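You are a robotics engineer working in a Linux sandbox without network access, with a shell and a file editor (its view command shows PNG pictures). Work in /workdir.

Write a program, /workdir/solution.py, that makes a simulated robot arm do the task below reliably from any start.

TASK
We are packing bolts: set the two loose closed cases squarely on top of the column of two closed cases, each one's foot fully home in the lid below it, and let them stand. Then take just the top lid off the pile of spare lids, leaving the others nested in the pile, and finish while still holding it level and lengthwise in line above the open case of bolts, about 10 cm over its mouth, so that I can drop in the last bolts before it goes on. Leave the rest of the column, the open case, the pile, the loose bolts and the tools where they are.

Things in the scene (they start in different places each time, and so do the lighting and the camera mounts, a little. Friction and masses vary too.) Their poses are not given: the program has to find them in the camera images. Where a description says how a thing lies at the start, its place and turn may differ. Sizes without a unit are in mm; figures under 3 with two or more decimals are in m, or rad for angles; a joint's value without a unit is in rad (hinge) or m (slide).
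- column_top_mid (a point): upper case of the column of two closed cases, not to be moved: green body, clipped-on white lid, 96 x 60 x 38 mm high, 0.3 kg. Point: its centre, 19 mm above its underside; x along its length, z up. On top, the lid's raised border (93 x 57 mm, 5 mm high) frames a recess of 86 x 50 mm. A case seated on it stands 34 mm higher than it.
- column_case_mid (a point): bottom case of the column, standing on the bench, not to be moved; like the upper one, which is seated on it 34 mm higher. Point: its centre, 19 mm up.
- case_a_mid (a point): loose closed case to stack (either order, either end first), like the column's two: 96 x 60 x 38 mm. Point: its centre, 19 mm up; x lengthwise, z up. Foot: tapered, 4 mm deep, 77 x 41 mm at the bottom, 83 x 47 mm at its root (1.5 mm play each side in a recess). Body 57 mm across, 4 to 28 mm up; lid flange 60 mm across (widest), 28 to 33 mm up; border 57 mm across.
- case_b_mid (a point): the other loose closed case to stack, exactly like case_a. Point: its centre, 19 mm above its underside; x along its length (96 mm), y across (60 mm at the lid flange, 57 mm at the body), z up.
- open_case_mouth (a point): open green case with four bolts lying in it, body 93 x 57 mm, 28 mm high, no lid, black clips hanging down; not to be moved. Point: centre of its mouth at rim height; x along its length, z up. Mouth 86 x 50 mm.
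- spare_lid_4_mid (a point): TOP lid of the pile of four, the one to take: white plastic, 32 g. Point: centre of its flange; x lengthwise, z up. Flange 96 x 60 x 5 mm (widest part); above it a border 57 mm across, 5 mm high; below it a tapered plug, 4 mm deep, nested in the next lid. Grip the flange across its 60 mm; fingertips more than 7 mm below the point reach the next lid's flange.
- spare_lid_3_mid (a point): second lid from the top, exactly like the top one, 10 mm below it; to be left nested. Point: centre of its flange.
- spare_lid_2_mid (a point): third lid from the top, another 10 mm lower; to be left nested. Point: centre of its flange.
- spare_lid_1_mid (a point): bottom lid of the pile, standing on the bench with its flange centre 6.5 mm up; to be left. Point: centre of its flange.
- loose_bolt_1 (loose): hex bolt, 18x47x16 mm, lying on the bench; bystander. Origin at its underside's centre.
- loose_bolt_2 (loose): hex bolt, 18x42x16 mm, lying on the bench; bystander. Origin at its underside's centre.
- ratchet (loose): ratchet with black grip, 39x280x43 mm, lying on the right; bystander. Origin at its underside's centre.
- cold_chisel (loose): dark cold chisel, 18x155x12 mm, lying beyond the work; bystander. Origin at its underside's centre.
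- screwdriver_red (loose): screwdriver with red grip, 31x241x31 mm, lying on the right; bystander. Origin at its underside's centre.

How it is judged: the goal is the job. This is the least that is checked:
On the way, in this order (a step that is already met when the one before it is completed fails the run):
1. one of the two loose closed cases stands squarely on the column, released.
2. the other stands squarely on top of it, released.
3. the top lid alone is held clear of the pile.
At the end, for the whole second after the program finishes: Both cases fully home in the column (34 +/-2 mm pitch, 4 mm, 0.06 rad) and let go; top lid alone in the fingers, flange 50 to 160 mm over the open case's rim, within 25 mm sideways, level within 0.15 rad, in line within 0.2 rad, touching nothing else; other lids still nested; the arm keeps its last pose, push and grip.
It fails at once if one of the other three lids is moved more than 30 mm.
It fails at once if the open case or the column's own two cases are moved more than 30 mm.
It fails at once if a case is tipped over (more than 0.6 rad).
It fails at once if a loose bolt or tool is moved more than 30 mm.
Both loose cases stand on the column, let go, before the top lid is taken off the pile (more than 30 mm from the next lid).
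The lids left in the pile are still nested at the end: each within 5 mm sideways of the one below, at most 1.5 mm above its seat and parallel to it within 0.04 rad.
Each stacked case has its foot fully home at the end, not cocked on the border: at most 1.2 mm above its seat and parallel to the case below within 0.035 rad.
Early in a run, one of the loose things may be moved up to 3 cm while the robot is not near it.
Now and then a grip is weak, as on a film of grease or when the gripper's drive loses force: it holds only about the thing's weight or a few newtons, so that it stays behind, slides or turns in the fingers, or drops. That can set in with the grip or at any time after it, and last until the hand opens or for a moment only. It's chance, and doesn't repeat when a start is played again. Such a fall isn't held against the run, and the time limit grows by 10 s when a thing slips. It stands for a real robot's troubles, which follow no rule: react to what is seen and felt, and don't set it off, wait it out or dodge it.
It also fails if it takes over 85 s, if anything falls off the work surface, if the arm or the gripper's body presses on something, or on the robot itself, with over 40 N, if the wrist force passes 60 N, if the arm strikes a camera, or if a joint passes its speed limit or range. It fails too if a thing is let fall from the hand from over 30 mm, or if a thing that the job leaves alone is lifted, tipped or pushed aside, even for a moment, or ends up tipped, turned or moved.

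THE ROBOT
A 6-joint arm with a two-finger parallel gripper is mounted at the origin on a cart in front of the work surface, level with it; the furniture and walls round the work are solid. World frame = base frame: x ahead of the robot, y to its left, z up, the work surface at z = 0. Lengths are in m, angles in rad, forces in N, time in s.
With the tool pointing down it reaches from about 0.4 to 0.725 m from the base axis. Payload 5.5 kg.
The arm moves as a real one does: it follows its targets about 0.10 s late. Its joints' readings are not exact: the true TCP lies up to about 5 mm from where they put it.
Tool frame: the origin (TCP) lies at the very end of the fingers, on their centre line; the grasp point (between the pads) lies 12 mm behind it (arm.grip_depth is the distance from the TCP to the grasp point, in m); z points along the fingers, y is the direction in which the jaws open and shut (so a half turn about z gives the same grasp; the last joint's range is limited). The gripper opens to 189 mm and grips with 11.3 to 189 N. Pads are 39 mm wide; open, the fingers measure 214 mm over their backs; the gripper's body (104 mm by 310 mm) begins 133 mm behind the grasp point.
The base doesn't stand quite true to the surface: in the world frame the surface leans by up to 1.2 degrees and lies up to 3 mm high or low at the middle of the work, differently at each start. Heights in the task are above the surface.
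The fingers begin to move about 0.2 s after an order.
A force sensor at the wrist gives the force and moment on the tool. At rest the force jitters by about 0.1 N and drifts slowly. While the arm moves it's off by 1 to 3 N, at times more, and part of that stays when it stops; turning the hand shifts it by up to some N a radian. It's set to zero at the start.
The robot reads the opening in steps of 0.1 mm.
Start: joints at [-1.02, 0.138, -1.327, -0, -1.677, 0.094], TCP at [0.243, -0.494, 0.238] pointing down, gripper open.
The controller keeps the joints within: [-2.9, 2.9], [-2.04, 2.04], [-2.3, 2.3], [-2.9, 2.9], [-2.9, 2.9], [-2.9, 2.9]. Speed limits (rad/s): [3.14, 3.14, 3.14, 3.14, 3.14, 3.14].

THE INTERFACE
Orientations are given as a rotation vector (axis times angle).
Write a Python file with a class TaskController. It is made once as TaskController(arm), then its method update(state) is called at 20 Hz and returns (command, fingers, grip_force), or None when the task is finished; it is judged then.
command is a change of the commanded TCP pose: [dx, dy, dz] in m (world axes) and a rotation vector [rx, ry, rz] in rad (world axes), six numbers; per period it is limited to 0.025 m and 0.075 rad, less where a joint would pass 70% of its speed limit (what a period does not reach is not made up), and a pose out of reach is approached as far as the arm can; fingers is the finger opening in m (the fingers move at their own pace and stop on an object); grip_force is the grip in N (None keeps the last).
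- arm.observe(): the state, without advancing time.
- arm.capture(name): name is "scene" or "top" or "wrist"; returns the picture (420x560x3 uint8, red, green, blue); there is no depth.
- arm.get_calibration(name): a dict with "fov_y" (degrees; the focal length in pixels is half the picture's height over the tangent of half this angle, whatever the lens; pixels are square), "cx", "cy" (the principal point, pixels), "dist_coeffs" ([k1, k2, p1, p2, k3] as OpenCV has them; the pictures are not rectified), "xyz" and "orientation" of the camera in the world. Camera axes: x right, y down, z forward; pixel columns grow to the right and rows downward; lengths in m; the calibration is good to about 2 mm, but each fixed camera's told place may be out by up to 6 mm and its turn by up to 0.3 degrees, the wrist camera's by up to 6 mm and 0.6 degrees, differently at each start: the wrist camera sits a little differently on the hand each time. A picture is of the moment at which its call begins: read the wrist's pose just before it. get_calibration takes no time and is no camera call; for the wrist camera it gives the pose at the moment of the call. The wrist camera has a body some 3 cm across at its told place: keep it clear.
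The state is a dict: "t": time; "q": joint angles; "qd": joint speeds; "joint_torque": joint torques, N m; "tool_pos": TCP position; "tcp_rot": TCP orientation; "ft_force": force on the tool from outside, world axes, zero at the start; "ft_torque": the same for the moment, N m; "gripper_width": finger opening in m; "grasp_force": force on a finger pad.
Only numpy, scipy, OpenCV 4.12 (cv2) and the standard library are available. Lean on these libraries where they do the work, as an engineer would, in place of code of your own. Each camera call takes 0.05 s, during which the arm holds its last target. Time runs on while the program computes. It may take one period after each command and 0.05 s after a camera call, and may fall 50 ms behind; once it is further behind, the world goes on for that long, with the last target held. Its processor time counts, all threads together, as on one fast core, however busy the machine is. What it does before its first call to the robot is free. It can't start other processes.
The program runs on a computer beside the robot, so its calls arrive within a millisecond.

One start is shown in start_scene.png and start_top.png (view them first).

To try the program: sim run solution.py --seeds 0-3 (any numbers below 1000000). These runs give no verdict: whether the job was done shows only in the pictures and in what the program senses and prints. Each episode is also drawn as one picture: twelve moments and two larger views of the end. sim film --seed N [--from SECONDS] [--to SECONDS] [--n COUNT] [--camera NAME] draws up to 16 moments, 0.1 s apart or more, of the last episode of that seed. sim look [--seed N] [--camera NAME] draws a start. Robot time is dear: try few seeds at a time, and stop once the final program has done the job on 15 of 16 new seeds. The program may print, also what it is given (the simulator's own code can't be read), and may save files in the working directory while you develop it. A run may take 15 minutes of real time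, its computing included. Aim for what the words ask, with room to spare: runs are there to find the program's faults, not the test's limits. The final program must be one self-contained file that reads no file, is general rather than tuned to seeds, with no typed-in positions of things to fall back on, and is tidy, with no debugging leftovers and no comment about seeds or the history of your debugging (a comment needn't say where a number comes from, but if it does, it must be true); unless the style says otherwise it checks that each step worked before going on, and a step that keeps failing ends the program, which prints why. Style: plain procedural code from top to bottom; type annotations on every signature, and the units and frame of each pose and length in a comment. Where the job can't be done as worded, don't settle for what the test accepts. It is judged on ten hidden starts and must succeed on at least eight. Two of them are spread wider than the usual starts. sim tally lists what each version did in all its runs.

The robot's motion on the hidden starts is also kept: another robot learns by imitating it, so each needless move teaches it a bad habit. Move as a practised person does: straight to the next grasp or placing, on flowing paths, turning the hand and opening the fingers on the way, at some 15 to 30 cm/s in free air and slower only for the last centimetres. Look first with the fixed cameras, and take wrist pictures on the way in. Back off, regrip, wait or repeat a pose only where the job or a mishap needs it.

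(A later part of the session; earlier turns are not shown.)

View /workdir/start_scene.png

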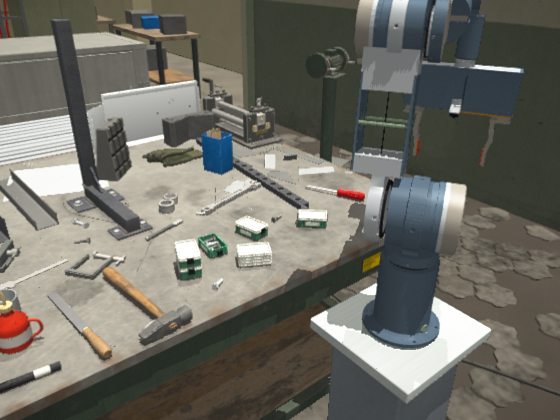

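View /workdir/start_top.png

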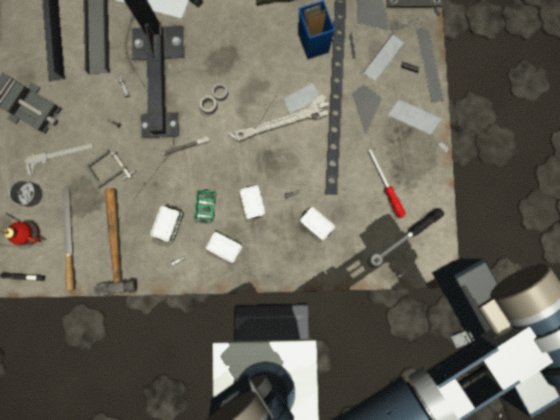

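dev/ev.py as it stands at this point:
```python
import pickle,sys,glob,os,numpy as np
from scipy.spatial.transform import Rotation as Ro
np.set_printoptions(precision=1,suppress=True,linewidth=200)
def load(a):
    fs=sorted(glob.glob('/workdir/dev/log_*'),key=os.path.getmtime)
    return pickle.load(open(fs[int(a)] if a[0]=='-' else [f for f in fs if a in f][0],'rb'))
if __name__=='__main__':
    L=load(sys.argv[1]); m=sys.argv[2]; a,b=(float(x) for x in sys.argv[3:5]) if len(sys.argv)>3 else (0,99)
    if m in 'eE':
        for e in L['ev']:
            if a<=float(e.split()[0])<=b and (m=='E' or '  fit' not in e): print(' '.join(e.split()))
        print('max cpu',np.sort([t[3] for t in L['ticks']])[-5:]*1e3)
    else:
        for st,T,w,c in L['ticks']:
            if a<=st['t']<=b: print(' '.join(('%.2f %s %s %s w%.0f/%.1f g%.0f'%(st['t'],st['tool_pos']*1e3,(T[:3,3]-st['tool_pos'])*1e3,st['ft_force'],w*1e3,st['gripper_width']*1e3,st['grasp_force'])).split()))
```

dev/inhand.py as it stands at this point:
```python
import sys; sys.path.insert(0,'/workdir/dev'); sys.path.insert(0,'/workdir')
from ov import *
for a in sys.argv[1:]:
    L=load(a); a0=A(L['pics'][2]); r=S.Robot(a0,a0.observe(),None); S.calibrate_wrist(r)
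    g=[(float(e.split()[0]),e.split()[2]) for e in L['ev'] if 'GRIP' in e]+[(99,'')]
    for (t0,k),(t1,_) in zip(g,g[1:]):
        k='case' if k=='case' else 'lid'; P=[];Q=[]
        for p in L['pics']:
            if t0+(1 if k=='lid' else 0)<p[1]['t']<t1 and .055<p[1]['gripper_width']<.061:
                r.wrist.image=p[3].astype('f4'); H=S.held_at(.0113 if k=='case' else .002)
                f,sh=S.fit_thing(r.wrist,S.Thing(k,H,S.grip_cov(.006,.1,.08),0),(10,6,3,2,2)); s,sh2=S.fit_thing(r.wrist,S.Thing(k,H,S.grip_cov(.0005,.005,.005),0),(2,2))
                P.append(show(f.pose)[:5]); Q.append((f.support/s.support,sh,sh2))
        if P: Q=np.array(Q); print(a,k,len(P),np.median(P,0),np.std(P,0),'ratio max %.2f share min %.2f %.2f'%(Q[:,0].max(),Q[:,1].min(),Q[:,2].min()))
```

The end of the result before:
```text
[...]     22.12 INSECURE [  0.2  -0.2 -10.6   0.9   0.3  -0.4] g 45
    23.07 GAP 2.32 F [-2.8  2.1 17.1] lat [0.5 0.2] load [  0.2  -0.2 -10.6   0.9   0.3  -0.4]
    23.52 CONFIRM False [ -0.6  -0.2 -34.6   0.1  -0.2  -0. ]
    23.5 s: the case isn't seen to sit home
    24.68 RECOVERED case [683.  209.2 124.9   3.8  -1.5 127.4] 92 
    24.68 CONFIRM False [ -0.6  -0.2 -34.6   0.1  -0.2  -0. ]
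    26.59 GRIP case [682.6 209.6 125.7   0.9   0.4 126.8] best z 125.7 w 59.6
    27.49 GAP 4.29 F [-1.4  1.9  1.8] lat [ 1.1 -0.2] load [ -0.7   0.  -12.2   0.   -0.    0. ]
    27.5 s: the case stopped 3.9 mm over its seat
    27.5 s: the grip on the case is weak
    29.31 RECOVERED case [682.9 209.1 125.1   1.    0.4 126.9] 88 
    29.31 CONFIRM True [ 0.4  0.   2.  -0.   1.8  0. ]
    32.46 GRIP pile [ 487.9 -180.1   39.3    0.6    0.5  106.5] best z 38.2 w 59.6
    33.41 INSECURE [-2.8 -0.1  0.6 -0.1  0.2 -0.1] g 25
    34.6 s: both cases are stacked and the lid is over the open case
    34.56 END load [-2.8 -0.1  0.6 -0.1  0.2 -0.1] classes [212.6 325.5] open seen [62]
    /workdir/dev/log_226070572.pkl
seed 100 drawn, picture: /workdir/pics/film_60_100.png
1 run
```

```bash
cd /workdir && python3 dev/ev.py 226070572 E 3 30 | grep -v "fit case" | cut -c1-175; python3 dev/inhand.py 226070572;  python3 dev/ev.py 226070572 t 8.2 9.2;  python3 dev/ev.py 226070572 t 11.0 12.2
```

```text
3.16 pic 3 sight case False [430.8 206.7 30.5 0. 0. 97.6] doubt 10.00 best [430.8 206.7 30.5 0. 0. 97.6] rel [-58. 95. 318.]
3.51 pic 4 sight case True [432.8 213.1 27.4 0.2 0.2 97.3] doubt 0.49 best [432.8 213.1 27.5 0.1 0.2 97.3] rel [-31. 37. 296.]
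4.11 pic 5 sight case True [432.4 212.5 27.4 0.3 0.4 97.4] doubt 0.27 best [432.4 212.5 27.4 0.2 0.4 97.4] rel [-20. 32. 249.]
4.56 GRIP case [432.4 212.5 27.4 0.3 0.4 97.4] best z 27.4 w 59.6
5.31 fit column (4, 3, 2, 2) 9 0.39 [679.8 211.5 62.7 0.2 0.3 126.2]
5.31 pic 7 sight column False [677.9 205.9 60.9 0.2 0.3 127.2] doubt 10.00 best [677.9 205.9 60.8 0.2 0.4 127.2] rel [-217. -52. 287.]
5.56 fit column (4, 3, 2, 2) 57 0.89 [686. 215. 56.9 -0.2 0.8 128. ]
5.56 pic 8 sight column True [685.8 214.9 57.3 -0. 0.5 128.1] doubt 1.16 best [685.5 214.8 58.7 0.4 0.4 128.2] rel [-149. -72. 294.]
5.81 fit column (4, 3, 2) 53 1.00 [685.6 213.1 56.1 0.1 0.5 127.4]
5.81 fit column (4, 3, 2, 2) 53 1.00 [685.5 213.1 56.2 0.1 0.5 127.4]
5.81 pic 9 sight column True [685.6 213.7 56.6 -0.1 0.6 127.7] doubt 0.68 best [685.5 213.6 57.7 0.5 0.5 127.8] rel [-73. -59. 297.]
6.06 fit column (4, 3, 2) 9 0.00 [687.8 210.9 56.6 -0.1 0.6 127.5]
6.06 fit column (4, 3, 2, 2) 39 0.97 [682.6 207. 54.9 -0.1 0.6 127.9]
6.06 pic 10 sight column True [682.6 207. 55. -0.1 0.6 127.9] doubt 0.66 best [682.6 206.9 57.3 0.6 0.4 127.9] rel [-23. -18. 307.]
7.01 fit column (4, 3, 2) 11 1.00 [681.1 205.8 54. -0. 0.6 130.1]
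7.01 fit column (4, 3, 2, 2) 10 1.00 [675.4 212.1 54.9 -0.1 0.6 130.2]
7.01 pic 11 sight column False [682.6 207. 55. -0.1 0.6 127.9] doubt 0.66 best [682.6 206.9 57.3 0.6 0.4 127.9] rel [-21. -6. 311.]
7.26 fit column (4, 3, 2) 73 0.87 [682.3 206.8 52.3 0.1 0.6 127. ]
7.26 fit column (4, 3, 2, 2) 85 0.97 [679.2 210.9 52.2 0.1 0.7 127. ]
7.26 pic 12 sight column True [679.2 210.9 52.3 -0. 0.7 127. ] doubt 0.71 best [679. 210.9 54.8 1. 0.5 127.1] rel [-20. -54. 303.]
7.66 fit column (4, 3, 2) 112 0.98 [679.6 210.3 52.7 -0. 0.2 127.2]
7.66 fit column (4, 3, 2, 2) 112 0.98 [679.6 210.4 52.6 -0. 0.2 127.2]
7.66 pic 13 sight column True [679.3 210.7 52.6 -0. 0.6 127.1] doubt 0.53 best [679.3 210.7 54. 1. 0.5 127.1] rel [-20. -77. 295.]
7.91 fit column (4, 3, 2) 104 1.00 [681.3 208.1 51.9 -0.5 0.4 126.9]
7.91 fit column (4, 3, 2, 2) 104 1.00 [681.4 208. 51.9 -0.5 0.4 127. ]
7.91 pic 14 sight column True [680. 209.8 52.4 -0.1 0.6 127. ] doubt 0.43 best [679.9 209.8 53.6 1. 0.5 127.1] rel [-21. -69. 294.]
8.16 fit column (4, 3, 2) 41 1.00 [679.9 209.9 52.1 -0.1 0.6 127.1]
8.16 fit column (4, 3, 2, 2) 41 1.00 [679.9 209.8 52.1 -0.1 0.6 127.1]
8.16 pic 15 sight column True [679.9 209.8 52.4 -0.1 0.6 127. ] doubt 0.35 best [679.9 209.8 53.4 1. 0.5 127.1] rel [-22. -17. 302.]
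9.06 GAP 4.88 F [-1.3 3.5 18. ] lat [0.7 0.6] load [ 0.2 0. -11.7 0. -0. 0. ]
9.71 fit column (4, 3, 2, 2) 35 0.94 [678.4 212.2 52.5 0.3 0.4 127. ]
9.71 pic 19 sight column False [679.8 209.8 55.5 0.2 0.4 127.1] doubt 0.35 best [679.7 209.7 57.4 0.3 0.4 127.1] rel [-20. -26. 305.]
9.96 fit column (4, 3, 2, 2) 96 0.97 [678.9 211.4 52.1 0.1 0.7 126.9]
9.96 pic 20 sight column True [678.8 211.4 52.4 0.2 0.5 126.9] doubt 0.75 best [678.7 211.4 54.6 1.1 0.5 126.9] rel [-20. -70. 297.]
10.26 fit column (4, 3, 2) 85 1.00 [678.7 210.1 57.8 0.4 0.2 127.1]
10.26 fit column (4, 3, 2, 2) 86 1.00 [678.7 210.1 57.8 0.4 0.2 127.1]
10.26 pic 21 sight column True [678.8 210.8 55. 0.4 0.5 127. ] doubt 0.54 best [678.7 210.8 55.9 0.9 0.5 127. ] rel [-21. -79. 291.]
10.51 fit column (4, 3, 2) 66 1.00 [680.8 208.1 54.8 0.7 0.6 127.1]
10.51 fit column (4, 3, 2, 2) 67 1.00 [680.8 208.1 54.9 0.8 0.6 127.1]
10.51 pic 22 sight column True [679.5 209.9 55.1 0.5 0.6 127. ] doubt 0.44 best [679.4 209.9 55.9 0.9 0.5 127.1] rel [-21. -68. 291.]
10.76 fit column (4, 3, 2) 41 0.97 [679.4 210.4 53.2 0.5 0.6 126.9]
10.76 fit column (4, 3, 2, 2) 41 0.97 [679.5 210.4 53.1 0.5 0.7 126.9]
10.76 pic 23 sight column True [679.5 210. 54.7 0.5 0.6 127. ] doubt 0.35 best [679.4 210. 55.5 0.9 0.5 127.1] rel [-22. -17. 302.]
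11.76 GAP 2.67 F [-1.1 3.5 14.6] lat [0.5 0.8] load [ 0.2 0. -11.7 0. -0. 0. ]
12.21 fit column (6, 4, 2, 2) 76 0.77 [680.1 210.3 92.2 0.7 1.4 127.4]
12.21 CONFIRM True [ 0.1 0. 2.7 -0.9 -0.2 0.3]
13.36 pic 27 sight case False [462.2 -55.9 29.6 0.6 0.5 23. ] doubt 10.00 best [462.2 -55.9 29.5 0.6 0.6 23. ] rel [187. 74. 376.]
13.36 fit column (4, 3, 2) 32 0.49 [679.2 209.1 93.4 0.6 0.4 127.3]
13.36 fit column (4, 3, 2, 2) 31 0.48 [678.6 208.6 93.7 0.8 0.9 128.1]
13.36 pic 27 sight column False [680.1 210.3 92.2 0.7 1.4 127.4] doubt 0.38 best [680.1 210.4 92.1 0.6 0.7 127.3] rel [-139. -17. 285.]
13.72 pic 28 sight case False [462.2 -55.9 29.5 0.6 0.6 23. ] doubt 10.00 best [462.2 -55.9 29.5 0.6 0.6 23. ] rel [ 98. 89. 379.]
13.72 fit column (4, 3, 2) 35 0.75 [678.4 211. 92.3 0.6 0.5 127.1]
13.72 fit column (4, 3, 2, 2) 35 0.75 [678.4 211. 92.3 0.6 0.5 127.1]
13.72 pic 28 sight column True [680. 210.4 92. 0.7 0.9 127.2] doubt 0.37 best [680. 210.4 92. 0.6 0.6 127.2] rel [-182. -89. 266.]
14.07 pic 29 sight case True [443.1 -44.1 32.2 0.8 0.4 22.9] doubt 1.17 best [442.7 -44.1 31. 0.8 0.7 22.9] rel [ -4. 72. 365.]
14.43 pic 30 sight case True [441.4 -43. 26.1 1.3 0.8 22.8] doubt 0.43 best [441.6 -42.9 27. 0.8 0.4 22.8] rel [-27. 29. 302.]
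14.88 pic 31 sight case True [441.8 -42.5 27. 1.2 0.5 22.8] doubt 0.26 best [441.9 -42.5 27.3 0.8 0.4 22.8] rel [-24. 33. 251.]
15.32 GRIP case [441.8 -42.5 27. 1.2 0.5 22.8] best z 27.3 w 59.6
16.38 fit column (4, 3, 2) 0 0.00 [680. 210.4 92. 0.7 0.9 127.2]
16.38 fit column (4, 3, 2, 2) 0 0.00 [686. 214.4 92. 0.7 0.9 127.2]
16.38 pic 33 sight column False [680. 210.4 92. 0.7 0.9 127.2] doubt 0.37 best [680. 210.5 91.8 0.6 0.4 127.2] rel [-210. -117. 272.]
16.62 fit column (4, 3, 2) 29 0.45 [680.4 210. 90.8 0.4 0.6 127.1]
16.62 fit column (4, 3, 2, 2) 55 0.77 [686.1 213.4 91.3 0.5 -0.4 126. ]
16.62 pic 34 sight column True [685.9 213. 91.9 0.6 0.4 125.7] doubt 3.47 best [685.9 212.8 92.1 0.6 0.2 125.7] rel [-185. -50. 290.]
16.88 fit column (4, 3, 2) 42 0.68 [686.3 211.2 94.8 0.6 -0.1 125.7]
16.88 fit column (4, 3, 2, 2) 43 0.70 [686.3 211.2 94.8 0.6 -0.1 125.7]
16.88 pic 35 sight column False [685.9 213. 91.9 0.6 0.4 125.7] doubt 3.47 best [685.9 212.8 92.1 0.6 0.2 125.7] rel [-134. 3. 305.]
18.12 fit column (4, 3, 2) 20 0.94 [680.1 212. 87.7 0.7 0.4 127. ]
18.12 fit column (4, 3, 2, 2) 12 1.00 [678.7 213.6 88.1 0.7 0.4 127.2]
18.12 pic 37 sight column False [685.9 213. 91.9 0.6 0.4 125.7] doubt 3.47 best [685.9 212.8 92.1 0.6 0.2 125.7] rel [-21. -3. 307.]
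18.38 fit column (4, 3, 2) 9 0.31 [684.8 213.9 91.9 0.6 0.4 127.1]
18.38 fit column (4, 3, 2, 2) 82 0.95 [680.9 210.7 86.6 0.4 0.8 126.9]
18.38 pic 38 sight column True [680.8 210.7 86.9 0.6 0.5 126.9] doubt 0.70 best [680.7 210.7 88.7 1.1 0.3 127. ] rel [-14. -55. 303.]
18.77 fit column (4, 3, 2) 103 0.92 [681.2 209.7 89.1 1.1 0.8 127. ]
18.77 fit column (4, 3, 2, 2) 104 0.93 [681.2 209.7 89.1 1.1 0.8 127. ]
18.77 pic 39 sight column True [681. 210.3 88. 0.7 0.6 127. ] doubt 0.53 best [680.9 210.3 88.9 1. 0.4 127. ] rel [-15. -81. 294.]
19.02 fit column (4, 3, 2) 98 1.00 [683.4 207. 86.3 0.3 0.5 127. ]
19.02 fit column (4, 3, 2, 2) 98 1.00 [683.4 207. 86.1 0.2 0.5 127. ]
19.02 pic 40 sight column True [681.8 209.2 87.5 0.7 0.6 127. ] doubt 0.43 best [681.8 209.2 88.2 1.1 0.4 127. ] rel [-16. -66. 295.]
19.27 fit column (4, 3, 2) 40 1.00 [684.5 205.8 85.9 0.7 0.6 126.5]
19.27 fit column (4, 3, 2, 2) 39 1.00 [684.5 205.8 86. 0.7 0.6 126.5]
19.27 pic 41 sight column True [681.8 209.2 87.5 0.7 0.6 127. ] doubt 0.43 best [681.8 209.2 88.1 1.1 0.4 127. ] rel [-20. -13. 303.]
20.18 GAP 3.28 F [-4.1 1.4 20.8] lat [-0. 0.7] load [ 0.2 0. -11.4 0. -0. 0. ]
20.82 INSECURE [ -0.9 -0.2 -10.2 -1.4 0.7 -0.1] g 45
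20.82 fit column (4, 3, 2, 2) 38 0.95 [680.3 211.7 87.1 0.7 0.4 126.7]
20.82 pic 45 sight column False [681.7 209.2 89.3 0.7 0.3 127. ] doubt 0.43 best [681.6 209.3 90.4 0.7 0.2 127. ] rel [-20. -27. 305.]
21.07 fit column (4, 3, 2, 2) 101 0.98 [680.8 210.8 86.7 0.8 -0.3 127.2]
21.07 pic 46 sight column True [680.7 210.8 86.9 0.7 0.1 127.2] doubt 0.76 best [680.6 210.9 88.7 1.1 0.3 127.2] rel [-20. -72. 295.]
21.38 fit column (4, 3, 2) 80 1.00 [680.9 209.6 90.6 0.8 0.3 127. ]
21.38 fit column (4, 3, 2, 2) 80 1.00 [680.9 209.6 90.6 0.8 0.3 127. ]
21.38 pic 47 sight column True [680.8 210.3 88.6 0.8 0.2 127.1] doubt 0.55 best [680.8 210.3 89.3 1. 0.3 127.1] rel [-20. -80. 290.]
21.62 fit column (4, 3, 2) 104 0.99 [683.3 207.3 86.7 1.1 -0.4 127.2]
21.62 fit column (4, 3, 2, 2) 104 0.99 [683.3 207.3 86.6 1. -0.4 127.2]
21.62 pic 48 sight column True [681.7 209.2 88. 0.9 0.1 127.1] doubt 0.44 best [681.7 209.3 88.6 1.1 0.3 127.1] rel [-22. -66. 293.]
21.88 INSECURE [ 1.1 -0.2 -10.9 3. 0.4 -0.3] g 45
21.88 fit column (4, 3, 2) 28 0.93 [681.8 209.4 85.9 0.9 0.1 126.9]
21.88 fit column (4, 3, 2, 2) 30 0.93 [682.8 208.1 86. 0.9 0.1 126.8]
21.88 pic 49 sight column False [681.7 209.2 88. 0.9 0.1 127.1] doubt 0.44 best [681.7 209.3 88.6 1.1 0.3 127.1] rel [-24. -15. 304.]
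22.12 INSECURE [ 0.2 -0.2 -10.6 0.9 0.3 -0.4] g 45
23.07 GAP 2.32 F [-2.8 2.1 17.1] lat [0.5 0.2] load [ 0.2 -0.2 -10.6 0.9 0.3 -0.4]
23.52 fit column (6, 4, 2, 2) 61 0.70 [682.3 209.8 125.9 1.2 0.4 127.2]
23.52 CONFIRM False [ -0.6 -0.2 -34.6 0.1 -0.2 -0. ]
24.68 RECOVERED case [683. 209.2 124.9 3.8 -1.5 127.4] 92
24.68 fit column (6, 4, 2, 2) 62 0.97 [682.7 209.1 126.1 1.2 -0. 126.8]
24.68 CONFIRM False [ -0.6 -0.2 -34.6 0.1 -0.2 -0. ]
25.14 pic 56 sight case True [683. 209.3 124.7 4. -0.4 127.1] doubt 0.31 best [683. 209.3 124.7 4. -0.4 127.1] rel [-22. -40. 288.]
25.14 fit column (4, 3, 2) 50 0.88 [684.4 207.6 83.4 0.8 0.3 127.2]
25.14 fit column (4, 3, 2, 2) 51 0.90 [684.4 207.6 83.5 0.8 0.3 127.2]
25.14 pic 56 sight column True [682.2 208.8 87.9 0.9 0.1 127.1] doubt 0.38 best [682.2 208.8 88.5 1.1 0.2 127.1] rel [-21. -49. 324.]
25.49 pic 57 sight case False [683. 209.3 124.7 4. -0.4 127.1] doubt 0.31 best [683. 209.3 124.7 4. -0.4 127.1] rel [-25. -7. 288.]
25.49 fit column (4, 3, 2) 49 0.65 [681. 207.8 88.3 1. 0.1 128.1]
25.49 fit column (4, 3, 2, 2) 48 0.63 [680.2 208.8 88.4 1. 0.1 128.1]
25.49 pic 57 sight column False [682.2 208.8 87.9 0.9 0.1 127.1] doubt 0.38 best [682.2 208.8 88.5 1.1 0.2 127.1] rel [-25. -18. 323.]
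26.14 pic 58 sight case True [682.6 209.6 125.7 0.9 0.4 126.8] doubt 0.22 best [682.6 209.6 125.7 0.9 0.4 126.8] rel [-21. 34. 245.]
26.59 GRIP case [682.6 209.6 125.7 0.9 0.4 126.8] best z 125.7 w 59.6
27.49 GAP 4.29 F [-1.4 1.9 1.8] lat [ 1.1 -0.2] load [ -0.7 0. -12.2 0. -0. 0. ]
29.31 RECOVERED case [682.9 209.1 125.1 1. 0.4 126.9] 88
29.31 fit column (6, 4, 2, 2) 58 0.96 [682.9 208.9 125.7 2.6 0.2 127.1]
29.31 CONFIRM True [ 0.4 0. 2. -0. 1.8 0. ]
max cpu [121.7 252.9 325.1 393.9 424.4]
226070572 case 20 [ -0.   -0.1 -10.6   0.2   0.1] [0.9 0.  0.5 1.4 0.2] ratio max 1.10 share min 0.78 0.78
226070572 case 20 [  0.2  -0.2 -10.7   0.5   0.5] [0.5 0.  0.4 0.9 0.5] ratio max 1.07 share min 0.76 0.75
226070572 case 2 [ -1.3  -0.2 -11.4   0.   -0.1] [0.  0.  0.1 0.1 0.1] ratio max 1.01 share min 0.83 0.86
226070572 lid 2 [-2.2 -0.1  2.1 -4.4  0.4] [0.5 0.  1.3 4.3 0.2] ratio max 1.12 share min 0.78 0.70
8.26 [669.9 223. 103.8] [ 9.3 -11.6 -7.4] [ 1.5 -1.6 -3. ] w45/59.6 g45
8.31 [673.2 218.6 102.4] [ 6.8 -8.1 -10.5] [ 2.6 -0.3 -1.1] w45/59.6 g45
8.36 [674.8 214.4 99.6] [ 5.3 -4.1 -11.5] [ 0.4 -3.6 -2.6] w45/59.6 g45
8.41 [677.2 212.4 96.7] [ 3. -2.1 -11. ] [-0.4 -2.3 -5.6] w45/59.6 g45
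8.46 [680.6 212.3 94.8] [ -0.4 -2.1 -10. ] [ 2.5 -0.6 -2.5] w45/59.6 g45
8.51 [682.2 212.6 92.4] [-2. -2.3 -7.7] [ 1.9 0.2 -3.3] w45/59.6 g45
8.56 [682.1 212.5 90. ] [-2. -2.3 -5.3] [ 0.4 0.4 -4.3] w45/59.6 g45
8.61 [681.6 212.3 88.3] [-1.4 -2.1 -5.1] [-0.1 0.4 -4.6] w45/59.6 g45
8.66 [681.3 211.9 87.4] [-1.1 -1.7 -5.7] [-0.3 0.2 -3.1] w45/59.6 g45
8.71 [681.2 211.4 86.4] [-1. -1.2 -4.8] [ 0.4 0.2 -2.7] w45/59.6 g45
8.76 [681. 211.2 84.9] [-0.9 -1. -3.5] [ 0.6 0.1 -4. ] w45/59.6 g45
8.81 [680.7 211. 83.6] [-0.6 -0.8 -2.3] [ 0.5 -0. -4.2] w45/59.6 g45
8.86 [680.5 210.8 82.8] [-0.4 -0.6 -2.9] [ 0.1 -0.2 -4. ] w45/59.6 g45
8.91 [680.4 210.7 82.4] [-0.2 -0.5 -3.5] [ 0.1 0.2 -3.1] w45/59.6 g45
8.96 [680.4 210.6 81.6] [-0.2 -0.4 -3.6] [ 0.1 0.1 -2.5] w45/59.6 g45
9.01 [680.3 210.6 80.6] [-0.2 -0.4 -0.2] [-1.2 0.8 1.9] w45/59.6 g45
9.06 [680.9 210.8 80.4] [-0.7 -0.6 0.5] [-1.7 3.7 14.8] w45/59.6 g45
9.16 [680.9 210.8 80.4] [-0.8 -0.6 4.3] [-2.4 3.4 14.7] w45/59.6 g45
11.01 [676.8 211.6 98.9] [ 2.8 -1.2 -12. ] [-1.3 -2.5 -5. ] w45/59.6 g45
11.11 [681.9 211.8 94.4] [-2.3 -1.4 -7.6] [ 1.6 0.8 -3.4] w45/59.6 g45
11.16 [681.9 211.8 92.4] [-2.3 -1.4 -5.6] [ 0.3 0.9 -4.1] w45/59.6 g45
11.21 [681.5 211.6 90.7] [-1.8 -1.2 -5.4] [ 0.2 0.6 -4.4] w45/59.6 g45
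11.26 [681.1 211.4 89.6] [-1.4 -1.1 -5.9] [ 0.2 0.4 -3.4] w45/59.6 g45
11.31 [680.8 211.3 88.5] [-1.1 -1. -4.9] [ 0.3 0.4 -2.8] w45/59.6 g45
11.36 [680.5 211.2 87. ] [-0.9 -0.9 -3.5] [ 0.3 0.4 -3.7] w45/59.6 g45
11.41 [680.2 211.1 85.6] [-0.6 -0.8 -3.6] [ 0.1 0.2 -4.1] w45/59.6 g45
11.46 [680. 211. 84.8] [-0.3 -0.7 -3.9] [ 0.5 0.1 -3.3] w45/59.6 g45
11.51 [679.9 211. 84. ] [-0.2 -0.6 -3.8] [ 0.4 0.1 -2.8] w45/59.6 g45
11.56 [679.8 211. 82.8] [-0.2 -0.6 -3.2] [ 0.5 0.4 -3.5] w45/59.6 g45
11.61 [679.7 210.9 81.7] [-0.1 -0.6 -2.6] [ 0.1 0. -3.6] w45/59.6 g45
11.66 [679.6 210.9 80.8] [ 0. -0.5 -2.1] [ 0.1 0.5 -4.2] w45/59.6 g45
11.71 [679.9 211. 80.4] [-0.2 -0.6 -0.2] [-0.2 2.4 8.4] w45/59.6 g45
11.76 [680.2 211.1 80.3] [-0.5 -0.8 -0.1] [-0.8 3.8 10.9] w80/59.6 g45
11.86 [680.2 211.1 80.3] [-0.5 -0.8 -0.1] [-1.3 3.1 10.8] w80/59.6 g45
11.91 [680.2 211.1 80.4] [-0.5 -0.8 -0.1] [-1.6 3.1 10.7] w80/59.6 g45
11.96 [680.2 211.1 80.4] [-0.5 -0.8 -0.1] [-1.4 3.3 10.9] w80/59.6 g45
12.01 [680.2 211.1 80.3] [-0.5 -0.8 -0.1] [-1.6 3.4 10.7] w80/59.6 g45
12.06 [680.2 211. 80.3] [-0.6 -0.6 -0.1] [0.4 0.1 1.3] w80/66.1 g0
12.11 [680.2 210.9 80.3] [-0.6 -0.5 -0.1] [ 0.2 -0.2 0.5] w80/74.9 g0
12.16 [680.3 210.8 80.3] [-0.6 -0.4 -0.1] [ 0.1 -0.1 -0.2] w80/78.3 g0
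```

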